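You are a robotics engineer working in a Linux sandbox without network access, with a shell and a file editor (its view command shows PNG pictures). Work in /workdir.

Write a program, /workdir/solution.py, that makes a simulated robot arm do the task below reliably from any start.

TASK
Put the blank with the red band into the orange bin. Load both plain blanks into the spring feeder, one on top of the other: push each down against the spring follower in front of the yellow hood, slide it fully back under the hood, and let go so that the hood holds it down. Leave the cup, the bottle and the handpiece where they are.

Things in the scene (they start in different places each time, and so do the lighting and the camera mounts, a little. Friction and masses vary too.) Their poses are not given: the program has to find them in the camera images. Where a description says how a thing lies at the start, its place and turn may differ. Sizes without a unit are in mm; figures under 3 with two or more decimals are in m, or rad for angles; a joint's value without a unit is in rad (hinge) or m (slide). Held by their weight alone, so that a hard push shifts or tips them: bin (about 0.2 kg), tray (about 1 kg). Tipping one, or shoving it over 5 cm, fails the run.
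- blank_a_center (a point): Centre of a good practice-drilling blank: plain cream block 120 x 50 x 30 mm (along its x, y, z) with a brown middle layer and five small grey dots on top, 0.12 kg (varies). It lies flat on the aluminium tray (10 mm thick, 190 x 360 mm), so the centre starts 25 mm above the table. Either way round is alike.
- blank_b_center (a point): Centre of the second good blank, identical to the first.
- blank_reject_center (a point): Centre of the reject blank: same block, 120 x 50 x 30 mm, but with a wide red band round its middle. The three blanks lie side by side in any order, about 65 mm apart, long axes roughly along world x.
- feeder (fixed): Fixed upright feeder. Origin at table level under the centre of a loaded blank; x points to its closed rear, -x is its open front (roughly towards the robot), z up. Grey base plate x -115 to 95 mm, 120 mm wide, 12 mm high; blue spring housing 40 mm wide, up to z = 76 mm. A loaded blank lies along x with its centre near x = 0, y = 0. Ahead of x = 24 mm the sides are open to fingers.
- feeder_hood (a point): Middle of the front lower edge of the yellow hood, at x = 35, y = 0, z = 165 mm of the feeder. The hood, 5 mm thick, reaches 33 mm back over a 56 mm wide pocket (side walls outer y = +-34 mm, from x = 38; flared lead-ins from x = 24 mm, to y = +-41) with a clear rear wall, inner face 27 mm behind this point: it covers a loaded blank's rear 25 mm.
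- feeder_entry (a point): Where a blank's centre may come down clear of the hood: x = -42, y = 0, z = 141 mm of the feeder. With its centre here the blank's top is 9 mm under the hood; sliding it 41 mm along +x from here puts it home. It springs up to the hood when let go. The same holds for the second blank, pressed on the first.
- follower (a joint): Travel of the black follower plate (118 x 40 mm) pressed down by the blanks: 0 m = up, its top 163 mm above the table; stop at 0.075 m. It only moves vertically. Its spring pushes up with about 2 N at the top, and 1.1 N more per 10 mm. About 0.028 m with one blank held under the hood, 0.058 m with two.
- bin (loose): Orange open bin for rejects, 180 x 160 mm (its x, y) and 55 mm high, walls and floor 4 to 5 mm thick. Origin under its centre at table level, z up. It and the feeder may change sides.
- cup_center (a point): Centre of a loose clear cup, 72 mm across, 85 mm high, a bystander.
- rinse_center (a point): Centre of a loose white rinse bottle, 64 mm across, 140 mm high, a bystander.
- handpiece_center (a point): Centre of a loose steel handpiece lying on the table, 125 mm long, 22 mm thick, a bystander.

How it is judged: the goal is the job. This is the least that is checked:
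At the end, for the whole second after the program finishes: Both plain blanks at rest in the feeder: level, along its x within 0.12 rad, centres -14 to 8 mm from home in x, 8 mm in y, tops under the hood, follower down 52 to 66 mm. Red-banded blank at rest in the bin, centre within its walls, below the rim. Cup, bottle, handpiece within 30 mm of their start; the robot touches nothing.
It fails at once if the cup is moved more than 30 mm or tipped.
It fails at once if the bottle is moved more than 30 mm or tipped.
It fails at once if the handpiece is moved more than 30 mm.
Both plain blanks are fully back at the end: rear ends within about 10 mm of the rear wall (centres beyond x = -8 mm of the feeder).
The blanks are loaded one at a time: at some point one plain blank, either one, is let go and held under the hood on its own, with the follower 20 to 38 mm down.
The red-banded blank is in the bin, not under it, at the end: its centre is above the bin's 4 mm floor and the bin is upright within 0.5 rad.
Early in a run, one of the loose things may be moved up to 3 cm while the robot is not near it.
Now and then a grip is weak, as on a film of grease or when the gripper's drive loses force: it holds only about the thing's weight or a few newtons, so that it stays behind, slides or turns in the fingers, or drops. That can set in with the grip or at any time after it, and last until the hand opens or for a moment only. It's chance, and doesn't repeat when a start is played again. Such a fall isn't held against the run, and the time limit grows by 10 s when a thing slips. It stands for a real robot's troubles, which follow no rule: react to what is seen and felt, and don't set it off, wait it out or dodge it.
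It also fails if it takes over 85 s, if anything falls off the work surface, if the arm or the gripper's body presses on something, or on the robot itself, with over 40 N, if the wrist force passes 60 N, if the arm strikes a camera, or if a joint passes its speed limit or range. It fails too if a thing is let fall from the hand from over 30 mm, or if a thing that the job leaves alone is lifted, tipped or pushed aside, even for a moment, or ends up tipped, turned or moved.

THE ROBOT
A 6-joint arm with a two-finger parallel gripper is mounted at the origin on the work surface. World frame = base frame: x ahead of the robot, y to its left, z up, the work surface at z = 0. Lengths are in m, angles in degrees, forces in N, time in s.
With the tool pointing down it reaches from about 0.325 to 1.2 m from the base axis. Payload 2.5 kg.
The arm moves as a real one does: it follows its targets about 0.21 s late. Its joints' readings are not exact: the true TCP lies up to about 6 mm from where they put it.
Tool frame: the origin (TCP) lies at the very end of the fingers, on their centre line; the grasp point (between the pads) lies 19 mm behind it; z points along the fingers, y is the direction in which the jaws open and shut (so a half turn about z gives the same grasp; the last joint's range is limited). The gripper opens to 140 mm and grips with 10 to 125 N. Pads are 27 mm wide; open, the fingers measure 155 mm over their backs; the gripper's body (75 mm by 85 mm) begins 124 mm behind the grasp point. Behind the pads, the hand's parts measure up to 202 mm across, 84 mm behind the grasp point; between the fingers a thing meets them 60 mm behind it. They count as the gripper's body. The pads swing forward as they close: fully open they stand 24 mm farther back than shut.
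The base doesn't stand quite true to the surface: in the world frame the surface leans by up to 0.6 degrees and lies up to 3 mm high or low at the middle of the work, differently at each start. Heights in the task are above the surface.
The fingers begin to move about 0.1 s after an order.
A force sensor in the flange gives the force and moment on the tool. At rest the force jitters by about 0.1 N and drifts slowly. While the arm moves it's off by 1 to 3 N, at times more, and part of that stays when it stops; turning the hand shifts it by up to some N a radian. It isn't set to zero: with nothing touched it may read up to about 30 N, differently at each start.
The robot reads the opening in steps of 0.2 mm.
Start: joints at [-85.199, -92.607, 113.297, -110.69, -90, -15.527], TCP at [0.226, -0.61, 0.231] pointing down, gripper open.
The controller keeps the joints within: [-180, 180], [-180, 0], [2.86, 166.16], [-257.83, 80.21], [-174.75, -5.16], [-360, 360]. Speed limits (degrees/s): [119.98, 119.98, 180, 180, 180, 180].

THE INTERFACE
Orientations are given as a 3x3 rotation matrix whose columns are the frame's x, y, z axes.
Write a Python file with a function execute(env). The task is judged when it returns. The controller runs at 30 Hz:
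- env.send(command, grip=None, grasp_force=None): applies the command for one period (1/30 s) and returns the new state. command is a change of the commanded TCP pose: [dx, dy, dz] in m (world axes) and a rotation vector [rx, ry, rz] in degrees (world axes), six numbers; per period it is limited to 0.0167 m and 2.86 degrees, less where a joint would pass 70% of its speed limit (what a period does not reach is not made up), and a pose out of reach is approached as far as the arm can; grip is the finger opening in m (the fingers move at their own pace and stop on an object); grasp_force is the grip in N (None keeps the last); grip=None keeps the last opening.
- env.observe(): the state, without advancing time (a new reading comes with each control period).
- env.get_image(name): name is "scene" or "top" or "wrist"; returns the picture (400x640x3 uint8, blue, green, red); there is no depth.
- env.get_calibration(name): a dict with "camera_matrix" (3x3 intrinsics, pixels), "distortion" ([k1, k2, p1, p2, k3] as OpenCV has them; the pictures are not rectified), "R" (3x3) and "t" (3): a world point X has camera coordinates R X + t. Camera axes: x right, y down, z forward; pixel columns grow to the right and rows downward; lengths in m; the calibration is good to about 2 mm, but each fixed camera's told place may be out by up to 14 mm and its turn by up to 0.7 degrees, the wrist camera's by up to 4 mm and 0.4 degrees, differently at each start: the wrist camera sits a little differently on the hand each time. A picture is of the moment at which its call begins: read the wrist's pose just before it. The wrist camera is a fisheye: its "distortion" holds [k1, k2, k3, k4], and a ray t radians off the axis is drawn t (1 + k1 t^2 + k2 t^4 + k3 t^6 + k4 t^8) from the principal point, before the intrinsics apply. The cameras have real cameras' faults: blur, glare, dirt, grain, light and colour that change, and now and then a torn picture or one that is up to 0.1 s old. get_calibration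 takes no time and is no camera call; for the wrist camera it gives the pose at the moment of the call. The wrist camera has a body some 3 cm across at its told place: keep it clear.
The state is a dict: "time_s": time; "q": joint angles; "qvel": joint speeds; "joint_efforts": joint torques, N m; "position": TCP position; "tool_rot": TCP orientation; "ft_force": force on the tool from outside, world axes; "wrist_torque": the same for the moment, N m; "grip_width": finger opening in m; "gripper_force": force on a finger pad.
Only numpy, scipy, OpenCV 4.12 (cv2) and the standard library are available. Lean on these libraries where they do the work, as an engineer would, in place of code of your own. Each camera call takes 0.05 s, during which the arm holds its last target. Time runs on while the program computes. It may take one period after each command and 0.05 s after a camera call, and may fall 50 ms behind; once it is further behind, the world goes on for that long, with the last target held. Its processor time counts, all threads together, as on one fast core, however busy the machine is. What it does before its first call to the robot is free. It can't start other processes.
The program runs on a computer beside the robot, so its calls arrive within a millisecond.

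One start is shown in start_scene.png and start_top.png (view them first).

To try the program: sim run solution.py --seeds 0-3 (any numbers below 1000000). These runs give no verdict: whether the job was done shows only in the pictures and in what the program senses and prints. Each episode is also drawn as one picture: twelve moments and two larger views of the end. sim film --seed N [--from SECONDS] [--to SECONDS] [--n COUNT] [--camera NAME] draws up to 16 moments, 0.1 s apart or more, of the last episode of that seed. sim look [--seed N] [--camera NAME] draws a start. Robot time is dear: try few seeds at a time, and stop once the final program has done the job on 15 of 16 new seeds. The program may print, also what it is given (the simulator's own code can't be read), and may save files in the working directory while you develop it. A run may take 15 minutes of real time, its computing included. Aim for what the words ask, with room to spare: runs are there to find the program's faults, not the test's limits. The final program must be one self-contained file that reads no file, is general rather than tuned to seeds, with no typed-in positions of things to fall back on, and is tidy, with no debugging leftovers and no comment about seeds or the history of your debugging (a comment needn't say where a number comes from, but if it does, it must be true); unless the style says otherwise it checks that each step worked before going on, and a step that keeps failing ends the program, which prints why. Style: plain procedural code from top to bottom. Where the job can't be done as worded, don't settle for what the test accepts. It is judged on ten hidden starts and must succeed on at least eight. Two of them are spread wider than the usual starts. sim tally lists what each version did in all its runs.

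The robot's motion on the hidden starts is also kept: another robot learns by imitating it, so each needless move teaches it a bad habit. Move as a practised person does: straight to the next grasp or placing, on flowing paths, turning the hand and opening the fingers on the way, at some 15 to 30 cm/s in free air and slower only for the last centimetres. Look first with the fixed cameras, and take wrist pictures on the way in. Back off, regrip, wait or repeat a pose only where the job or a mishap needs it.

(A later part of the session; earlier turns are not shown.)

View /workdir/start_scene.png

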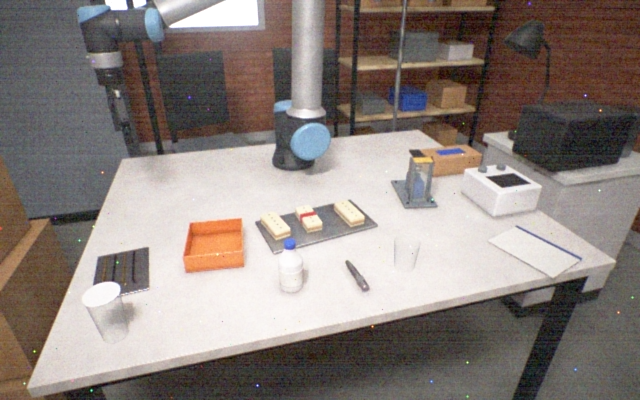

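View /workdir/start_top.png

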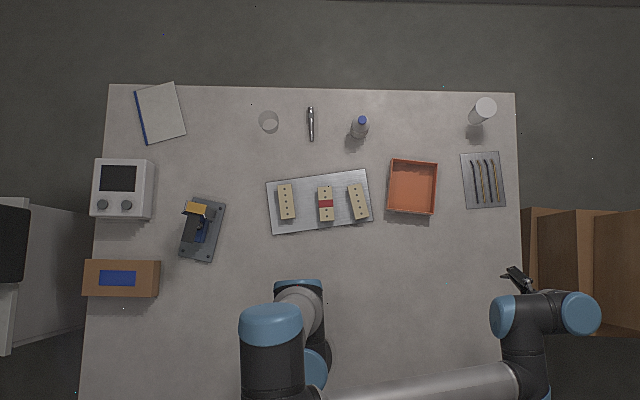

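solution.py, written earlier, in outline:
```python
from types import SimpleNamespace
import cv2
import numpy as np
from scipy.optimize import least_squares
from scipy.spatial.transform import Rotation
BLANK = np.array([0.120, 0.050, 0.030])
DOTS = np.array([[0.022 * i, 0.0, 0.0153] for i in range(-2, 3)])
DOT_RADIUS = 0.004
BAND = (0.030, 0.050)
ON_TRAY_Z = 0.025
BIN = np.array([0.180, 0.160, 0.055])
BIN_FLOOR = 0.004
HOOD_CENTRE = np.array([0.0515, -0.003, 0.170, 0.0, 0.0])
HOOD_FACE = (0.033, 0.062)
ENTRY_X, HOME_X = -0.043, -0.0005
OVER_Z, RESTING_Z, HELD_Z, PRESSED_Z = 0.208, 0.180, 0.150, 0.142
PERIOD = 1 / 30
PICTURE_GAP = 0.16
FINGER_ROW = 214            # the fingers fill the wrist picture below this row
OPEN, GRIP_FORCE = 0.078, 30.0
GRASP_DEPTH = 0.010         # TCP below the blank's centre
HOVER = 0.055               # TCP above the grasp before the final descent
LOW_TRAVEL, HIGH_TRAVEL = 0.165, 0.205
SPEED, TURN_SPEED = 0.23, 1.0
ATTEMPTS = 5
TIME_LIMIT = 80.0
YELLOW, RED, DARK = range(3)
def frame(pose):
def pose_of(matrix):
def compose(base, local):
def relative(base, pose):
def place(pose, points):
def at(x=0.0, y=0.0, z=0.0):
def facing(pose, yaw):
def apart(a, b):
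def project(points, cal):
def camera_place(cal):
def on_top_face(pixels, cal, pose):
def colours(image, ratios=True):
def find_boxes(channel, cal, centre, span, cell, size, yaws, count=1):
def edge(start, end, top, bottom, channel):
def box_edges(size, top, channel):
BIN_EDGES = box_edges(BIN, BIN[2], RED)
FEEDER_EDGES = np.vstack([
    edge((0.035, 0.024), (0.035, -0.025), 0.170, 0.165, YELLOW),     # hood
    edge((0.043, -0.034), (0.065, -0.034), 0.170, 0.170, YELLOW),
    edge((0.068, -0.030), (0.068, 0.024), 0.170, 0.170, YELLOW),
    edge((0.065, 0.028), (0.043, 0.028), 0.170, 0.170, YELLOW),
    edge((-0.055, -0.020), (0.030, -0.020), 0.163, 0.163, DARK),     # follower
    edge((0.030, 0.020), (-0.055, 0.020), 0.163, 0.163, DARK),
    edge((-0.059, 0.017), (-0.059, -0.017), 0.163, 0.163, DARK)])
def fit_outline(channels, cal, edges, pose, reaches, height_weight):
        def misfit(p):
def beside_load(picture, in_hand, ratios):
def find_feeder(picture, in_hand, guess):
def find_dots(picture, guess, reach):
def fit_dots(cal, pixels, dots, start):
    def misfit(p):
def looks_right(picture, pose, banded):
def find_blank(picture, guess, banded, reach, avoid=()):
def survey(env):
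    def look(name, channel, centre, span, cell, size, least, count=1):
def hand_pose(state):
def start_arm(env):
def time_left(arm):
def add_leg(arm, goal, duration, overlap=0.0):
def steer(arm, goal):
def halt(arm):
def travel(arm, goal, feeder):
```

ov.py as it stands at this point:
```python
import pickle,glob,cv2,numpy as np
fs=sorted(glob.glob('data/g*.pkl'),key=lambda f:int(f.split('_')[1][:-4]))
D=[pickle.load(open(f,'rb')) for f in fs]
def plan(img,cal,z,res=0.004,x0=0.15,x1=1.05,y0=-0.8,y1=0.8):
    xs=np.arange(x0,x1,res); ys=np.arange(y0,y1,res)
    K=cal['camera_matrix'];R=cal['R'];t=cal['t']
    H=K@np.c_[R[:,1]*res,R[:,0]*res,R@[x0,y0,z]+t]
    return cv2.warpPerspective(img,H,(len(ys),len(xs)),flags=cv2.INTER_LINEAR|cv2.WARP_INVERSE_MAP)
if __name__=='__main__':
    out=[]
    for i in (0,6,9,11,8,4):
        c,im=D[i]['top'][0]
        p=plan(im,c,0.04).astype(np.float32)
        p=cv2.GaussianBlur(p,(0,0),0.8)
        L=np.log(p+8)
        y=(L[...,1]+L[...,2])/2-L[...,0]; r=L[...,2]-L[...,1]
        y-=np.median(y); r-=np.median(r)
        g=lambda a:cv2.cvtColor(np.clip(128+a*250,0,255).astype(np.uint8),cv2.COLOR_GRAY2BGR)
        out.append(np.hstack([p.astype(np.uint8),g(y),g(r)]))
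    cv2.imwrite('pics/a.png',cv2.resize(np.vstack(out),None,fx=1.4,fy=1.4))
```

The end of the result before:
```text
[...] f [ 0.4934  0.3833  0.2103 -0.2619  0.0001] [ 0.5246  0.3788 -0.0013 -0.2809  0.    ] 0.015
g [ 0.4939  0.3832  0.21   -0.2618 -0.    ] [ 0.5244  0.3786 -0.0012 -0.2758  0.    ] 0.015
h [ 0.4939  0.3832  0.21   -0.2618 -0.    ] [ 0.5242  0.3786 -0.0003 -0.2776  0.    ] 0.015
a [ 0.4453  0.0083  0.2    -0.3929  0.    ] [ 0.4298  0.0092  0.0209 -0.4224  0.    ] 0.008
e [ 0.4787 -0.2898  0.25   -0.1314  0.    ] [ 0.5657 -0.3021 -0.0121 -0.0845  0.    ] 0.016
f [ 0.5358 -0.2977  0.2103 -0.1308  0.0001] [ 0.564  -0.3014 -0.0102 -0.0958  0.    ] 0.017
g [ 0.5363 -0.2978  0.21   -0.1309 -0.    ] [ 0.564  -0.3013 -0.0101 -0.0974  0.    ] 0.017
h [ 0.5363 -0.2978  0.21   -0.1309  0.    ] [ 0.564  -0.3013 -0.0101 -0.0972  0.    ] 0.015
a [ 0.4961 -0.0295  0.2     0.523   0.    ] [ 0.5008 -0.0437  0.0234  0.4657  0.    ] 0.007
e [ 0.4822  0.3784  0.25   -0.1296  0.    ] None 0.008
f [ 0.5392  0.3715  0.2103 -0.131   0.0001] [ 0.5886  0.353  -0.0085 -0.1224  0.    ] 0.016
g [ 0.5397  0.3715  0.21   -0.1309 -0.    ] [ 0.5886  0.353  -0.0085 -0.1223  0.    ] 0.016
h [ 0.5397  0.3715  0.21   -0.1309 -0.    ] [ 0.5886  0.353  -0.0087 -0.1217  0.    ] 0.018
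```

```bash
cd /workdir; cat > dev_tail.py <<'E'

import pickle as _pk, time as _t, os as _os
_execute=execute
_LOG={'pics':[],'st':[],'fb':[],'ff':[]}
_adv,_fb,_ff,_pas,_pick=advance,find_blank,find_feeder,press_and_slide,pick
_A={}
def advance(arm,looking=True):
    _A['arm']=arm
    if 'hook' in _A: _A['hook'](arm)
    p=_adv(arm,looking)
    _LOG['st'].append((arm.now,arm.hand,arm.sent,arm.state['ft_force'],arm.state['grip_width'],arm.state['gripper_force'],arm.in_hand))
    if p: _LOG['pics'].append((arm.now,p.hand,p.cal,p.image,arm.in_hand))
    return p
def find_blank(p,g,*a,**k):
    r=_fb(p,g,*a,**k);_LOG['fb'].append((_A['arm'].now,g,r,_A['arm'].in_hand is not None,a));return r
def find_feeder(p,i,g):
    r=_ff(p,i,g);_LOG['ff'].append((_A['arm'].now,p.hand,g,r,i));return r
def press_and_slide(arm,b,w):
    _pas(arm,b,w);print('   seated mm',(relative(w.feeder,b.pose)*1000).round(1),'grip',(arm.gripped*1000).round(1),'feeder',w.feeder.round(4),'table',round(w.table,4),len(w.feeder_fixes))
    _LOG.setdefault('seated',[]).append((b.pose,w.feeder))
def execute(env):
    np.set_printoptions(suppress=True,linewidth=200)
    f=env.observe()['ft_force'];key='%d_%d'%(round(env.get_calibration('top')['t'][2]*1e4),round(env.get_calibration('top')['t'][1]*1e4))
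    try:_execute(env)
    finally:
        h=[r is None for t,g,r,held,a in _LOG['fb'] if held]
        print('   key',key,'held misses',sum(h),'/',len(h))
        _pk.dump(_LOG,open('/workdir/data/r_%s.pkl'%key,'wb'))
E
cat > run.sh <<'E'
cat solution.py dev_tail.py $2 > dev.py; sim run dev.py --seeds $1
E
sh run.sh 0-2
```

```text
seed 0: stopped at 36.34 s: the program stopped with an error, or used up its computing time (36.34 s, 0.07 s of it while the program computed)
  peaks (forces smoothed over 0.04 s; joint_speed as a share of its limit): {'wrist_N': 11.82, 'joint_speed': 0.36}
  printed:
    Traceback (most recent call last):
      File "/workdir/dev.py", line 796, in execute
        _pk.dump(_LOG,open('/workdir/data/r_%s.pkl'%key,'wb'))
        ~~~~~~~~^^^^^^^^^^^^^^^^^^^^^^^^^^^^^^^^^^^^^^^^^^^^^^
    OSError: [Errno 27] File too large
    20.6 s: the reject is in place
    26.8 s: the first blank shifted in the fingers
    Stopped: the first blank cannot be found lying dots up
       key 16740_6001 held misses 15 / 52
seed 1: stopped at 24.02 s: the program stopped with an error, or used up its computing time (24.02 s, 0.1 s of it while the program computed)
  peaks (forces smoothed over 0.04 s; joint_speed as a share of its limit): {'wrist_N': 13.25, 'joint_speed': 0.34}
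  printed:
    Traceback (most recent call last):
      File "/workdir/dev.py", line 796, in execute
        _pk.dump(_LOG,open('/workdir/data/r_%s.pkl'%key,'wb'))
        ~~~~~~~~^^^^^^^^^^^^^^^^^^^^^^^^^^^^^^^^^^^^^^^^^^^^^^
    OSError: [Errno 27] File too large
    8.2 s: the reject is in place
       seated mm [  0.1   0.2 156.9  -0.1  -0. ] grip [-0.1  2.9  9.   3.3  0.4] feeder [ 0.5885  0.3538 -0.0081 -0.1283  0.    ] table -0.0004 8
    16.6 s: the first blank is in place
       seated mm [ -0.3   0.1 156.9   2.   -0. ] grip [ 0.8  3.   9.2 -1.5  0.4] feeder [ 0.5885  0.3538 -0.0081 -0.1283  0.    ] table -0.0004 8
    23.2 s: the second blank is in place
       key 16501_5939 held misses 0 / 64
seed 2: stopped at 24.92 s: the program stopped with an error, or used up its computing time (24.92 s, 0.11 s of it while the program computed)
  peaks (forces smoothed over 0.04 s; joint_speed as a share of its limit): {'wrist_N': 12.7, 'joint_speed': 0.34}
  printed:
    Traceback (most recent call last):
      File "/workdir/dev.py", line 796, in execute
        _pk.dump(_LOG,open('/workdir/data/r_%s.pkl'%key,'wb'))
        ~~~~~~~~^^^^^^^^^^^^^^^^^^^^^^^^^^^^^^^^^^^^^^^^^^^^^^
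    OSError: [Errno 27] File too large
    8.1 s: the reject is in place
       seated mm [ -0.6  -0.5 154.7   3.3  -0. ] grip [ 0.1 -0.7  8.6 -1.6  0.6] feeder [ 0.5642 -0.3018 -0.0106 -0.0947  0.    ] table -0.0044 8
    16.3 s: the first blank is in place
       seated mm [ -0.7  -0.6 154.7   3.3  -0. ] grip [ 0.2 -0.7  9.6 -2.5  0.6] feeder [ 0.5642 -0.3018 -0.0106 -0.0947  0.    ] table -0.0044 8
    24.1 s: the second blank is in place
       key 16544_5992 held misses 0 / 71
seed 0 drawn, picture: /workdir/pics/film_22_0.png
seed 1 drawn, picture: /workdir/pics/film_22_1.png
seed 2 drawn, picture: /workdir/pics/film_22_2.png
3 run
```

View /workdir/pics/film_22_1.png

View /workdir/pics/film_22_0.png

```bash
cd /workdir; ls -la data/r_*; rm data/r_*; python3 - <<'E'
s=open('dev_tail.py').read()
s=s.replace("        _pk.dump","        _LOG['pics']=[(t,h,c,cv2.imencode('.jpg',i,[1,96,cv2.IMWRITE_JPEG_SAMPLING_FACTOR,cv2.IMWRITE_JPEG_SAMPLING_FACTOR_444])[1],ih) for t,h,c,i,ih in _LOG['pics']]\n        _pk.dump")
open('dev_tail.py','w').write(s)
E
sh run.sh 0-2
```

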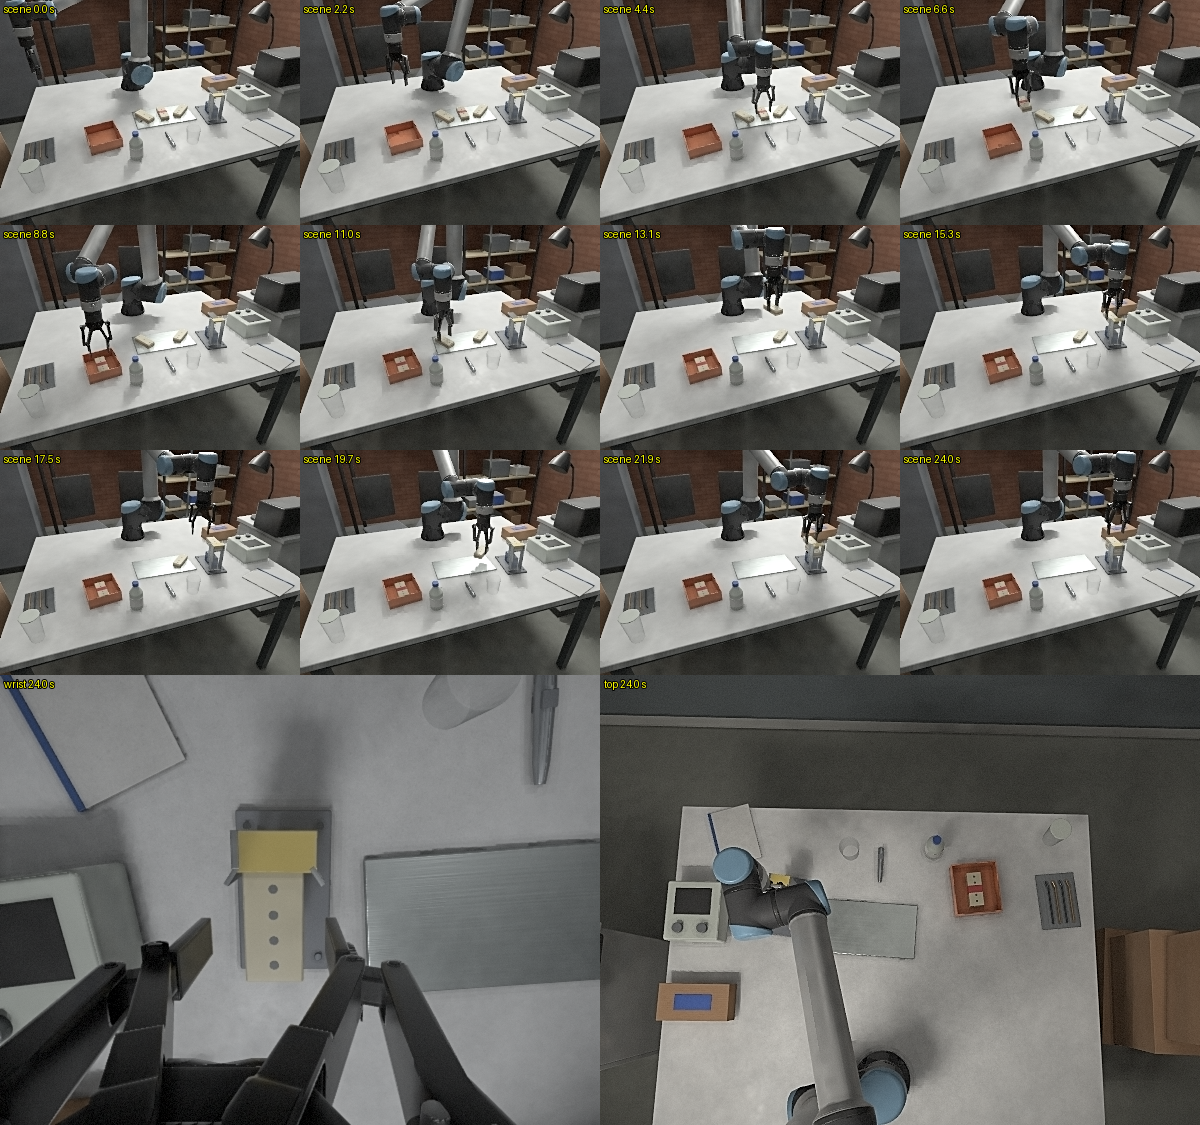

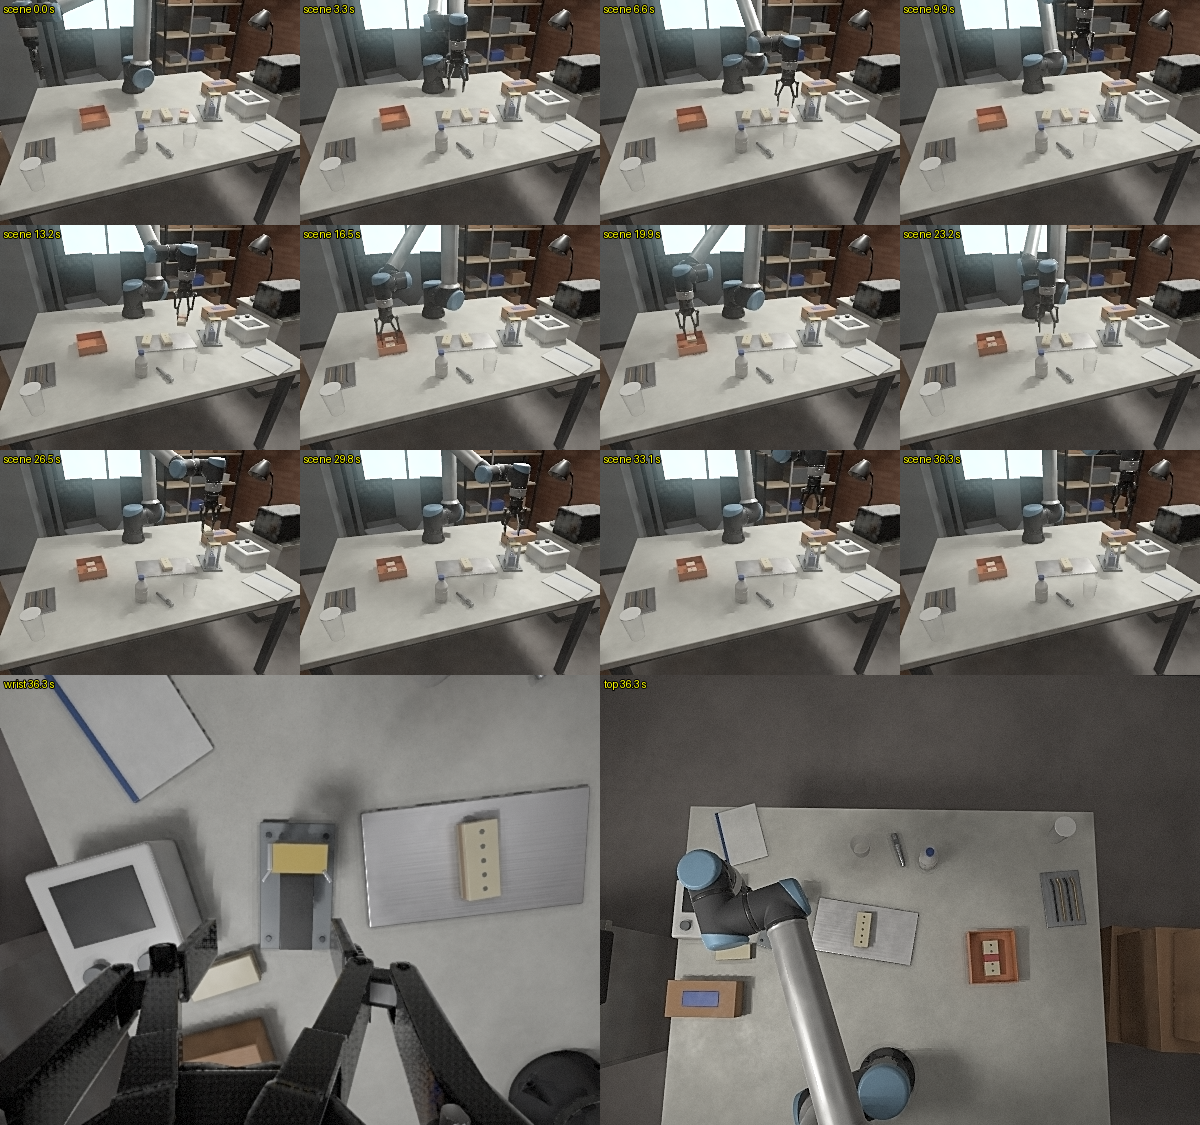

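```text
-rw-r--r-- 1 agent agent 67108864 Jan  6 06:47 data/r_16501_5939.pkl
-rw-r--r-- 1 agent agent 67108864 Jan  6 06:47 data/r_16544_5992.pkl
-rw-r--r-- 1 agent agent 67108864 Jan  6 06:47 data/r_16740_6001.pkl
seed 0: ran (43.86 s, 0.24 s of it while the program computed)
  peaks (forces smoothed over 0.04 s; joint_speed as a share of its limit): {'wrist_N': 11.78, 'joint_speed': 0.42}
  printed:
    12.0 s: the reject slipped as it was lifted
    15.7 s: the reject is in place
    22.0 s: the first blank slipped in the fingers in the feeder
       seated mm [-59.8   0.  180.    0.   -0. ] grip [ 0.3 -0.8  9.2  0.6  0.6] feeder [ 0.5245  0.3787 -0.0016 -0.2753  0.    ] table 0.0035 5
    32.2 s: the first blank slipped in the fingers in the feeder
       seated mm [-59.6   0.  180.   -0.   -0. ] grip [ 0.3 -0.7  7.8 -1.   0.5] feeder [ 0.5245  0.3781 -0.0015 -0.2813  0.    ] table 0.0035 9
    Stopped: the first blank cannot be found lying dots up
       key 16740_6001 held misses 27 / 75
seed 1: ran (27.59 s, 0.14 s of it while the program computed)
  peaks (forces smoothed over 0.04 s; joint_speed as a share of its limit): {'wrist_N': 13.16, 'joint_speed': 0.34}
  printed:
    8.3 s: the reject is in place
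       seated mm [  0.    0.2 157.   -0.5  -0. ] grip [-0.1  2.9  8.8  3.8  0.4] feeder [ 0.5886  0.3539 -0.0083 -0.1277  0.    ] table -0.0004 8
    16.6 s: the first blank is in place
    19.5 s: the second blank slipped as it was lifted
       seated mm [ -0.1   0.1 157.    2.9  -0. ] grip [ 0.4  3.   9.6 -0.2  0.4] feeder [ 0.5886  0.3539 -0.0083 -0.1277  0.    ] table -0.0004 8
    25.4 s: the second blank is in place
       key 16501_5939 held misses 0 / 68
seed 2: ran (26.32 s, 0.13 s of it while the program computed)
  peaks (forces smoothed over 0.04 s; joint_speed as a share of its limit): {'wrist_N': 12.67, 'joint_speed': 0.34}
  printed:
    8.1 s: the reject is in place
       seated mm [ -0.6  -0.5 154.7   3.4  -0. ] grip [ 0.1 -0.7  8.9 -1.2  0.6] feeder [ 0.5642 -0.3018 -0.0106 -0.096   0.    ] table -0.0044 8
    16.4 s: the first blank is in place
       seated mm [ -0.8  -0.6 154.6   2.9  -0. ] grip [ 0.3 -0.7  9.9 -2.5  0.6] feeder [ 0.5642 -0.3018 -0.0106 -0.096   0.    ] table -0.0044 8
    24.1 s: the second blank is in place
       key 16544_5992 held misses 0 / 71
seed 0 drawn, picture: /workdir/pics/film_25_0.png
seed 1 drawn, picture: /workdir/pics/film_25_1.png
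seed 2 drawn, picture: /workdir/pics/film_25_2.png
3 run
```

```bash
cd /workdir; cat > show.py <<'E'
import pickle,sys,cv2,numpy as np,glob
import solution as S
np.set_printoptions(precision=4,suppress=True,linewidth=200)
L=pickle.load(open(glob.glob('data/r_%s*.pkl'%sys.argv[1])[0],'rb'))
t0,t1,n=map(float,sys.argv[2:5])
P=[p for p in L['pics'] if t0<=p[0]<=t1]
P=[P[int(i)] for i in np.linspace(0,len(P)-1,min(int(n),len(P)))]
ims=[]
for t,h,c,j,ih in P:
    im=cv2.imdecode(j,1)
    for tt,g,r,held,a in L['fb']:
        if tt==t:
            for q,col in((g,(255,0,0)),(r,(0,0,255))):
                if q is not None:
                    for u in S.project(S.place(q,S.DOTS),c): cv2.circle(im,np.int32(u+.5),1,col,-1)
    im=im[:,120:500].copy()
    cv2.putText(im,'%.2f'%t,(5,20),0,.6,(0,255,0),2);ims.append(im)
while len(ims)%5: ims.append(ims[0]*0)
cv2.imwrite('pics/a.png',np.vstack([np.hstack(ims[i:i+5]) for i in range(0,len(ims),5)]))
if len(sys.argv)>5:
  for s in L['st'][::int(sys.argv[5])]:
    if t0<=s[0]<=t1: print('%.2f'%s[0],s[1],s[3].round(1),round(s[4],4),round(s[5],1),s[6])
E
python3 show.py 16740 4 25 25; cp pics/a.png pics/b.png;python3 show.py 16501 18.5 21.5 10 3
```

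View /workdir/pics/b.png

```text
18.54 [ 0.5159  0.1833  0.0536 -0.8195  0.0003] [  2.7 -10.4  -5.9] 0.0781 0.0 None
18.64 [ 0.5162  0.1833  0.04   -0.8175  0.0002] [  3.8 -10.6  -4.4] 0.0781 0.0 None
18.74 [ 0.5163  0.1831  0.0283 -0.8157  0.0002] [  3.2 -10.7  -5.7] 0.0781 0.0 None
18.84 [ 0.5161  0.183   0.0207 -0.8147  0.0003] [  2.9 -10.3  -5.2] 0.0781 0.0 None
18.94 [ 0.5161  0.183   0.0171 -0.8143  0.0003] [  3.3 -11.2  -5.3] 0.0781 0.0 None
19.04 [ 0.5162  0.183   0.0156 -0.8141  0.0002] [  3.4 -11.   -5.6] 0.0722 0.0 None
19.14 [ 0.5163  0.183   0.0151 -0.814   0.    ] [-4.4 -8.7 13.2] 0.0489 27.3 None
19.29 [ 0.5167  0.183   0.0153 -0.814  -0.0005] [  3.3 -10.   -1.3] 0.0486 31.5 [ 0.0007  0.003   0.0089 -0.0011  0.0004]
19.44 [ 0.516   0.183   0.0218 -0.814   0.0006] [  3.1 -10.8  -6. ] 0.0498 5.6 [0.0007 0.003  0.0088 0.001  0.0004]
19.54 [ 0.5159  0.183   0.0337 -0.8141  0.001 ] [  2.7 -10.8  -7.6] 0.0498 1.0 [0.0007 0.003  0.0088 0.001  0.0004]
19.69 [ 0.5172  0.1831  0.0628 -0.8142 -0.0006] [  2.3 -10.9  -2.7] 0.0035 0.0 None
19.79 [ 0.5172  0.1831  0.0692 -0.8142 -0.001 ] [  3.4 -10.8  -4.1] 0.0144 0.0 None
19.89 [ 0.517   0.1831  0.0654 -0.8142 -0.0006] [ 3.3 -9.6 -4.5] 0.0394 0.0 None
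19.99 [ 0.5166  0.183   0.0582 -0.8142  0.0003] [  2.9 -10.5  -5.6] 0.0642 0.0 None
20.14 [ 0.5164  0.183   0.0529 -0.8142  0.0008] [ 2.9 -9.7 -5.3] 0.0779 0.0 None
20.29 [ 0.5167  0.1834  0.0512 -0.8142  0.0006] [  3.1 -10.1  -5.6] 0.0779 0.0 None
20.39 [ 0.5171  0.1838  0.0507 -0.8142  0.0004] [  3.5 -10.   -5.3] 0.0779 0.0 None
20.54 [ 0.5179  0.1845  0.0499 -0.814   0.0001] [  3.8 -10.4  -4. ] 0.0779 0.0 None
20.69 [ 0.5184  0.1849  0.0443 -0.8139 -0.0001] [  2.3 -10.9  -3.3] 0.0779 0.0 None
20.79 [ 0.5187  0.185   0.0364 -0.8138 -0.0003] [ 3.1 -9.8 -4.1] 0.0779 0.0 None
20.89 [ 0.5186  0.185   0.027  -0.8136 -0.    ] [  2.9 -11.4  -5.7] 0.0779 0.0 None
20.99 [ 0.5184  0.185   0.02   -0.8136  0.0002] [  3.8 -10.   -6. ] 0.0779 0.0 None
21.09 [ 0.5184  0.185   0.0164 -0.8136  0.0003] [  3.5 -10.9  -5.3] 0.0779 0.0 None
21.19 [ 0.5184  0.185   0.015  -0.8136  0.0002] [  4.1 -10.4  -5.7] 0.0722 0.0 None
21.29 [ 0.5186  0.185   0.0145 -0.8136  0.    ] [-3.5 -7.5 12.8] 0.0489 27.4 None
21.44 [ 0.519   0.185   0.0147 -0.8135 -0.0006] [ 3.1 -9.7 -0.7] 0.0486 31.5 [ 0.0004  0.003   0.0096 -0.0002  0.0004]
```

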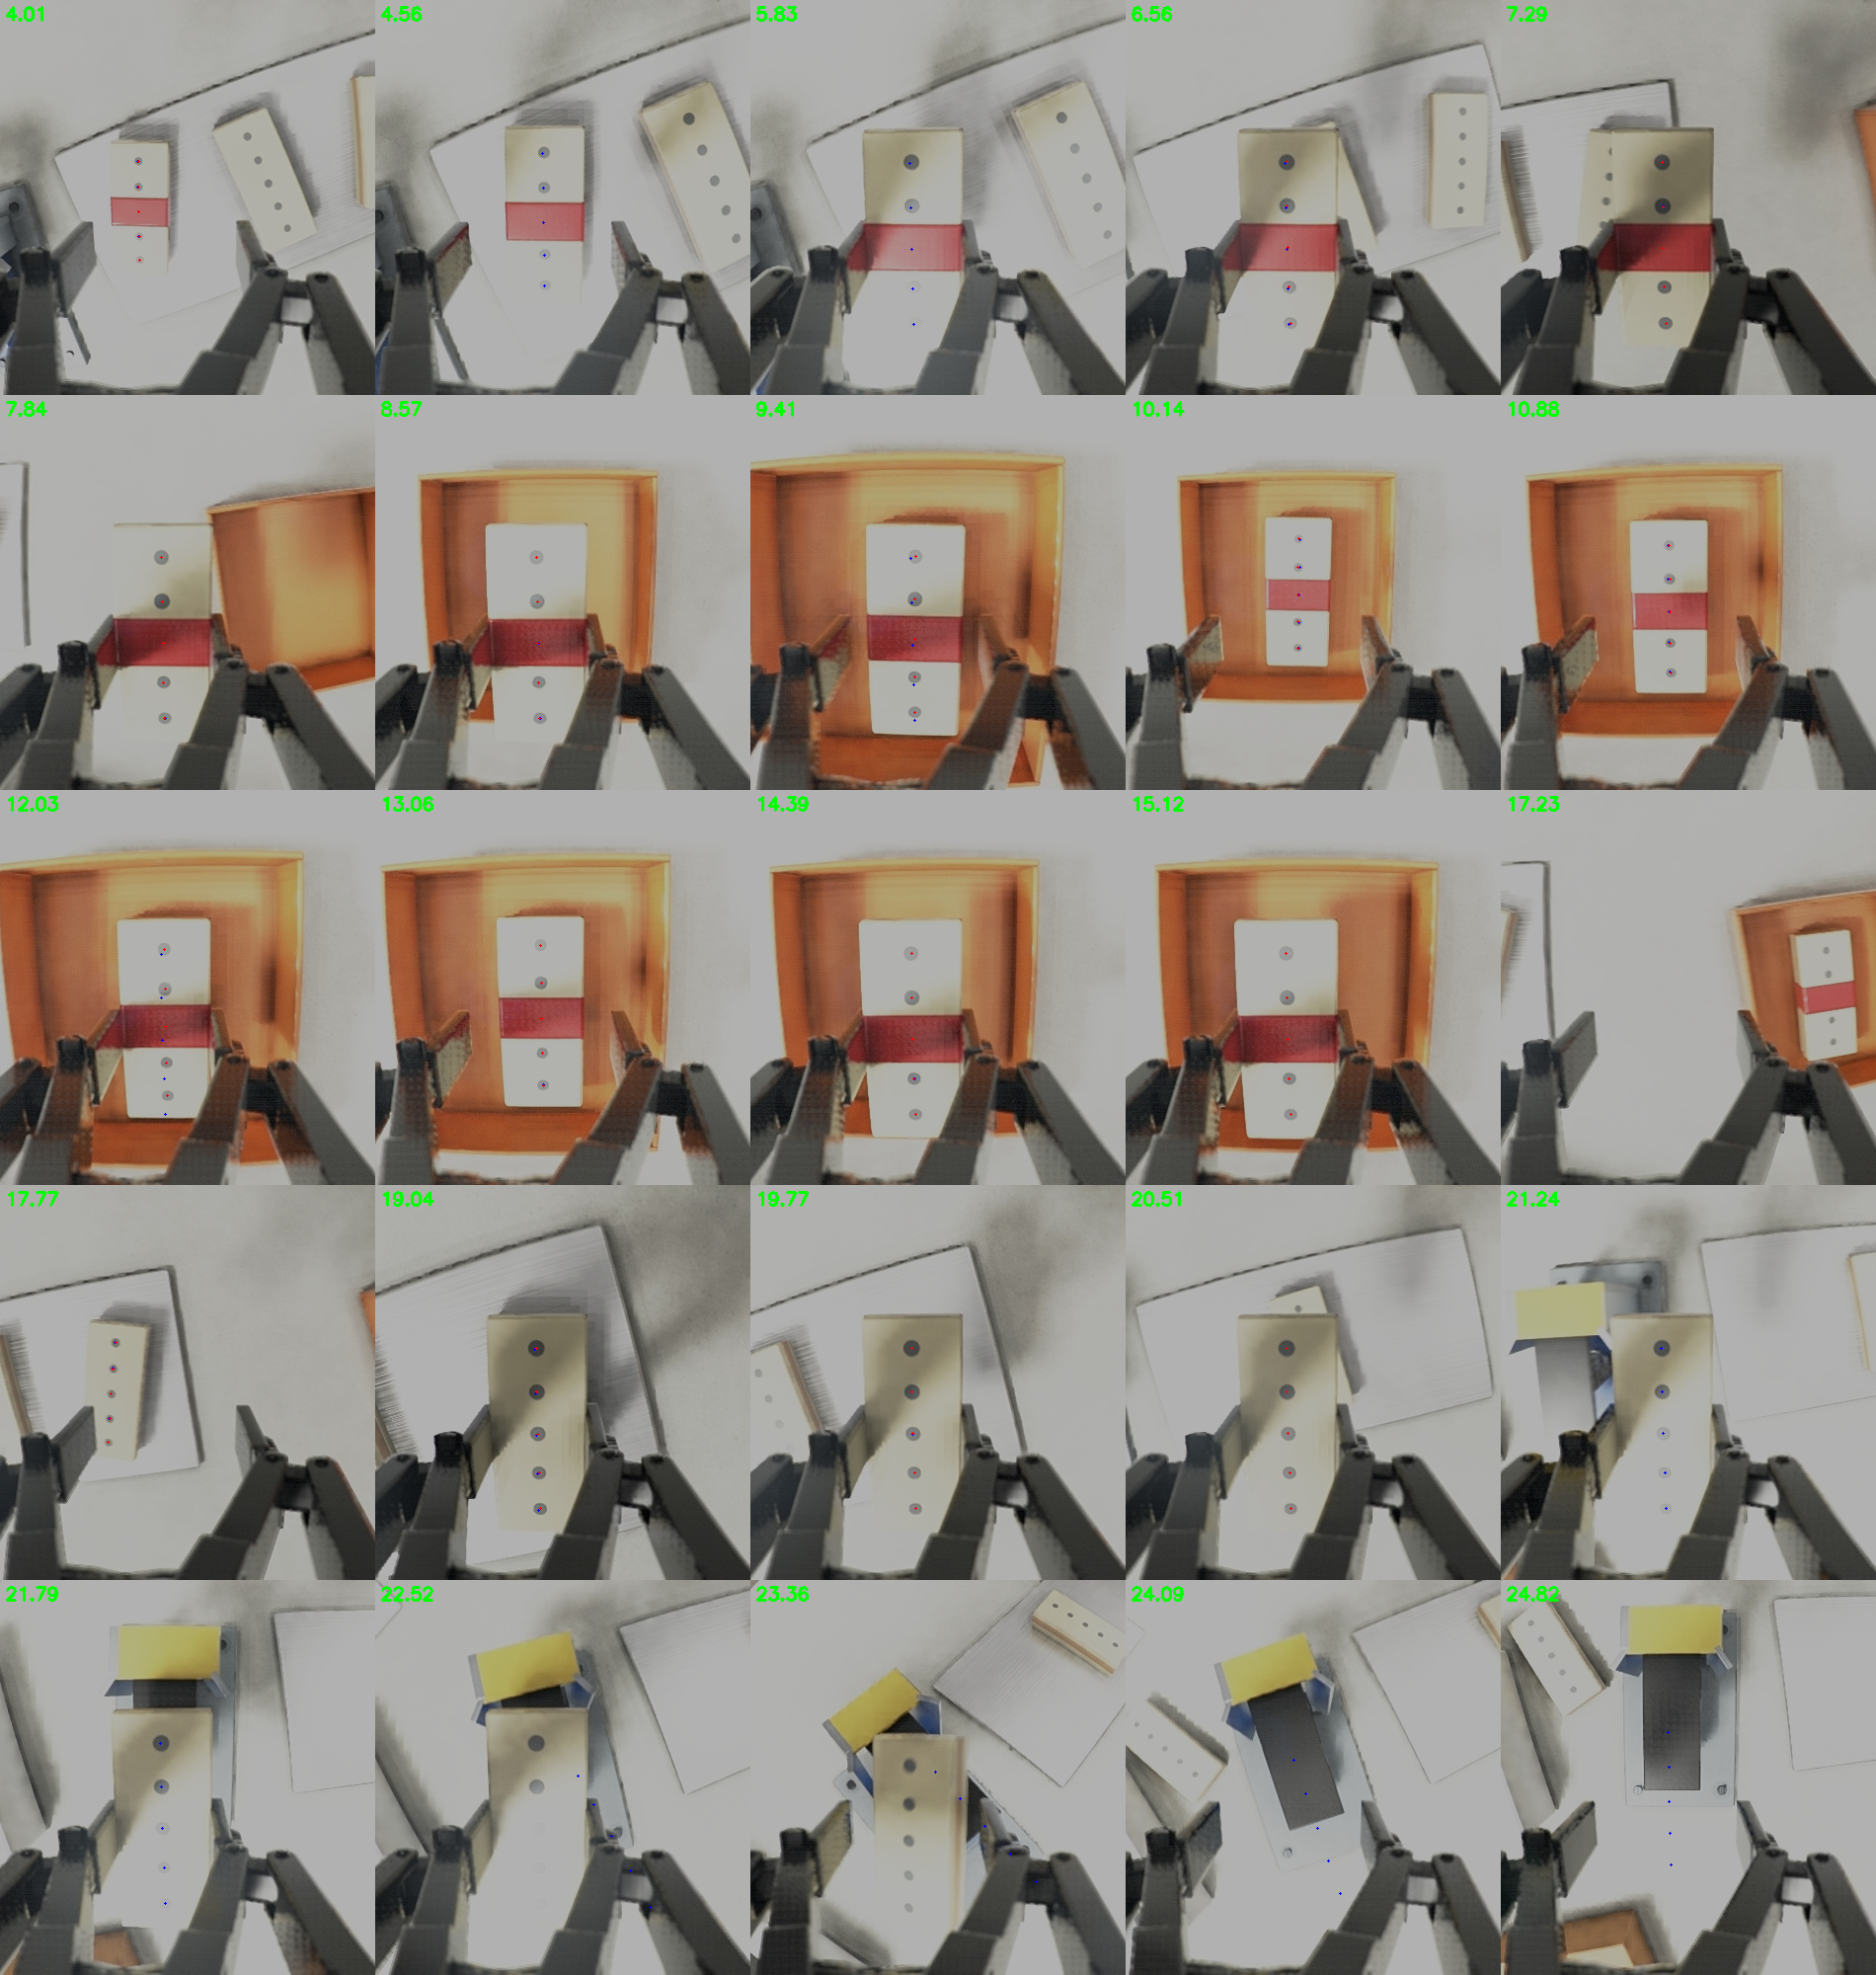

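```bash
cd /workdir; cat > t2.py <<'E'
import pickle,sys,cv2,numpy as np,glob
import solution as S
from types import SimpleNamespace as NS
np.set_printoptions(precision=3,suppress=True,linewidth=200)
L=pickle.load(open(glob.glob('data/r_16740*.pkl')[0],'rb'))
for t,g,r,held,a in L['fb']:
    if 8.5<t<10.3: print(round(t,2),g,r)
for t,h,c,j,ih in L['pics']:
    if ih is None or not(5<t<6.5 or 20.8<t<23): continue
    ih=np.array([0.0003,-.0008,.0092,0,0])
    im=cv2.imdecode(j,1).astype(np.float32);g=np.log(im[...,1]+im[...,2]+24)
    uv=S.project(S.place(S.compose(h,ih),S.DOTS),c);r=419*.004/.212
    n=int(r*1.6+1);Y,X=np.mgrid[-n:n+1,-n:n+1];T=np.clip(np.hypot(X,Y)-r,-1,1).astype(np.float32)
    N=cv2.matchTemplate(cv2.copyMakeBorder(cv2.GaussianBlur(g,(0,0),1),n,n,n,n,1),T,cv2.TM_CCOEFF_NORMED)
    pk=(N==cv2.dilate(N,np.ones((9,9))))
    print(round(t,2),np.array([N[int(v)-4:int(v)+5,int(u)-4:int(u)+5].max() for u,v in uv]),np.array([g[int(v),int(u)+13]-g[int(v),int(u)] for u,v in uv]),[(pk&(N>k)).sum() for k in (.5,.6,.7)])
for k in ('16501','16544','16740'):
    L=pickle.load(open(glob.glob('data/r_%s*.pkl'%k)[0],'rb'))
    print(L['seated'][0])
    for t,h,g,r,i in L['ff']: print(round(t,2),h,None if r is None else r*1000)
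E
python3 t2.py
```

```text
8.57 [ 0.398 -0.36   0.104  0.057  0.   ] [ 0.399 -0.36   0.105  0.058  0.   ]
8.76 [ 0.398 -0.362  0.076  0.06   0.   ] [ 0.398 -0.362  0.076  0.061  0.   ]
8.94 [ 0.398 -0.362  0.05   0.061  0.   ] [ 0.398 -0.362  0.05   0.061  0.   ]
9.12 [ 0.398 -0.362  0.032  0.061  0.   ] [ 0.398 -0.362  0.032  0.061  0.   ]
9.41 [ 0.397 -0.362  0.029  0.061  0.   ] [ 0.397 -0.362  0.019  0.038  0.   ]
9.59 [ 0.397 -0.362  0.019  0.038  0.   ] [ 0.397 -0.362  0.018  0.04   0.   ]
9.78 [ 0.397 -0.362  0.018  0.04   0.   ] [ 0.397 -0.362  0.017  0.04   0.   ]
9.96 [ 0.397 -0.362  0.017  0.04   0.   ] [ 0.397 -0.361  0.017  0.041  0.   ]
10.14 [ 0.397 -0.362  0.017  0.04   0.   ] [ 0.397 -0.361  0.017  0.042  0.   ]
5.28 [0.881 0.917 0.09  0.962 0.959] [ 0.027  0.027 -0.009  0.221  0.557] [np.int64(58), np.int64(17), np.int64(11)]
5.46 [0.889 0.914 0.048 0.964 0.958] [ 0.027  0.027 -0.012  0.214  0.536] [np.int64(62), np.int64(18), np.int64(11)]
5.64 [0.885 0.903 0.095 0.963 0.959] [ 0.016  0.016 -0.012  0.205  0.501] [np.int64(57), np.int64(20), np.int64(11)]
5.83 [0.875 0.895 0.099 0.964 0.958] [ 0.016  0.021 -0.012  0.186  0.534] [np.int64(55), np.int64(16), np.int64(8)]
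6.01 [0.862 0.898 0.065 0.96  0.958] [ 0.021  0.027 -0.009  0.173  0.51 ] [np.int64(47), np.int64(14), np.int64(7)]
6.19 [0.87  0.902 0.123 0.96  0.96 ] [ 0.043  0.06  -0.019  0.191  0.495] [np.int64(56), np.int64(18), np.int64(6)]
6.38 [0.877 0.904 0.086 0.953 0.962] [ 0.06   0.08  -0.016  0.211  0.529] [np.int64(55), np.int64(15), np.int64(7)]
20.88 [0.818 0.868 0.94  0.91  0.984] [0.071 0.083 0.094 0.46  0.492] [np.int64(38), np.int64(12), np.int64(6)]
21.06 [0.824 0.869 0.939 0.913 0.984] [0.06  0.088 0.088 0.472 0.531] [np.int64(52), np.int64(17), np.int64(8)]
21.24 [0.824 0.867 0.942 0.895 0.982] [0.06  0.083 0.083 0.455 0.517] [np.int64(48), np.int64(13), np.int64(7)]
21.43 [0.834 0.872 0.942 0.887 0.98 ] [0.054 0.088 0.077 0.455 0.533] [np.int64(45), np.int64(18), np.int64(9)]
21.61 [0.835 0.87  0.94  0.884 0.981] [0.049 0.083 0.077 0.454 0.499] [np.int64(46), np.int64(20), np.int64(9)]
21.79 [0.837 0.86  0.937 0.861 0.982] [0.032 0.054 0.054 0.379 0.478] [np.int64(46), np.int64(15), np.int64(7)]
21.98 [0.831 0.869 0.941 0.871 0.982] [0.038 0.066 0.066 0.447 0.504] [np.int64(55), np.int64(17), np.int64(7)]
22.16 [0.83  0.868 0.944 0.891 0.982] [0.027 0.06  0.06  0.411 0.52 ] [np.int64(45), np.int64(18), np.int64(8)]
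22.34 [0.    0.874 0.931 0.869 0.974] [0.016 0.027 0.027 0.312 0.535] [np.int64(34), np.int64(9), np.int64(6)]
22.52 [0.    0.    0.    0.876 0.966] [0.011 0.016 0.011 0.243 0.541] [np.int64(31), np.int64(7), np.int64(3)]
22.71 [0.    0.    0.    0.859 0.951] [0.005 0.005 0.    0.165 0.39 ] [np.int64(30), np.int64(13), np.int64(5)]
22.89 [0.    0.    0.908 0.888 0.969] [0.016 0.016 0.011 0.318 0.382] [np.int64(28), np.int64(8), np.int64(4)]
(array([ 0.589,  0.354,  0.149, -0.128, -0.   ]), array([ 0.589,  0.354, -0.008, -0.128,  0.   ]))
13.39 [0.524 0.19  0.205 0.122 0.   ] [ 586.739  353.22    -1.082 -105.998    0.   ]
13.57 [ 0.529  0.242  0.205  0.047 -0.   ] [ 587.052  353.93    -2.756 -108.395    0.   ]
13.76 [ 0.535  0.284  0.205 -0.013 -0.   ] [ 588.065  355.406   -7.707 -115.108    0.   ]
13.94 [ 0.539  0.316  0.202 -0.056 -0.   ] [ 588.293  355.004   -8.765 -118.847    0.   ]
14.12 [ 0.543  0.34   0.197 -0.092 -0.   ] [ 588.459  354.602   -8.753 -127.068    0.   ]
14.31 [ 0.545  0.353  0.193 -0.115 -0.   ] [ 588.427  353.88    -8.109 -127.663    0.   ]
14.49 [ 0.545  0.357  0.188 -0.122 -0.001] [ 588.577  353.975   -8.254 -134.04     0.   ]
14.68 [ 0.546  0.357  0.176 -0.126 -0.001] [ 588.686  353.563   -8.7   -127.278    0.   ]
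(array([ 0.564, -0.302,  0.144, -0.093, -0.   ]), array([ 0.564, -0.302, -0.011, -0.096,  0.   ]))
13.16 [ 0.507 -0.116  0.205 -0.216 -0.   ] [ 563.925 -298.648   -2.069  -94.124    0.   ]
13.34 [ 0.515 -0.168  0.205 -0.175 -0.   ] [ 563.206 -301.999   -6.661 -107.071    0.   ]
13.53 [ 0.518 -0.214  0.204 -0.145 -0.   ] [ 564.396 -304.55   -14.643 -105.268    0.   ]
13.71 [ 0.518 -0.252  0.2   -0.128 -0.   ] [ 564.417 -303.466  -13.322  -99.271    0.   ]
13.89 [ 0.519 -0.28   0.194 -0.116 -0.001] [ 564.342 -302.574  -11.404  -97.603    0.   ]
14.07 [ 0.521 -0.294  0.188 -0.107 -0.   ] [ 564.237 -301.933  -10.292  -96.022    0.   ]
14.26 [ 0.522 -0.298  0.183 -0.101 -0.001] [ 564.235 -301.812  -10.573  -92.626    0.   ]
14.44 [ 0.522 -0.298  0.172 -0.099 -0.001] [ 564.252 -301.518  -10.858  -97.097    0.   ]
(array([ 0.467,  0.395,  0.178, -0.275, -0.   ]), array([ 0.525,  0.379, -0.002, -0.275,  0.   ]))
20.88 [ 0.485  0.214  0.205 -0.338 -0.   ] None
21.06 [ 0.489  0.266  0.205 -0.321 -0.   ] None
21.24 [ 0.493  0.313  0.205 -0.306 -0.   ] [ 522.595  375.777    7.772 -260.641    0.   ]
21.43 [ 0.495  0.351  0.203 -0.293 -0.   ] [ 524.26   379.446   -3.193 -256.266    0.   ]
21.61 [ 0.488  0.376  0.203 -0.276 -0.   ] [ 524.092  379.386   -1.565 -274.037    0.   ]
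21.79 [ 0.483  0.387  0.201 -0.264 -0.001] [ 524.513  378.728   -1.44  -275.292    0.   ]
21.98 [ 0.483  0.391  0.195 -0.263 -0.001] [ 524.845  378.555   -1.581 -279.679    0.   ]
31.49 [ 0.563  0.452  0.198  0.08  -0.001] None
31.68 [ 0.53   0.427  0.204 -0.068 -0.001] [ 523.343  376.502   -4.808 -289.776    0.   ]
31.86 [ 0.501  0.405  0.202 -0.197 -0.   ] [ 523.936  377.731   -3.394 -292.503    0.   ]
32.04 [ 0.487  0.394  0.199 -0.265 -0.001] [ 524.498  378.081   -1.52  -281.297    0.   ]
32.23 [ 0.483  0.391  0.195 -0.286 -0.001] [ 524.638  378.314   -1.311 -277.813    0.   ]
```

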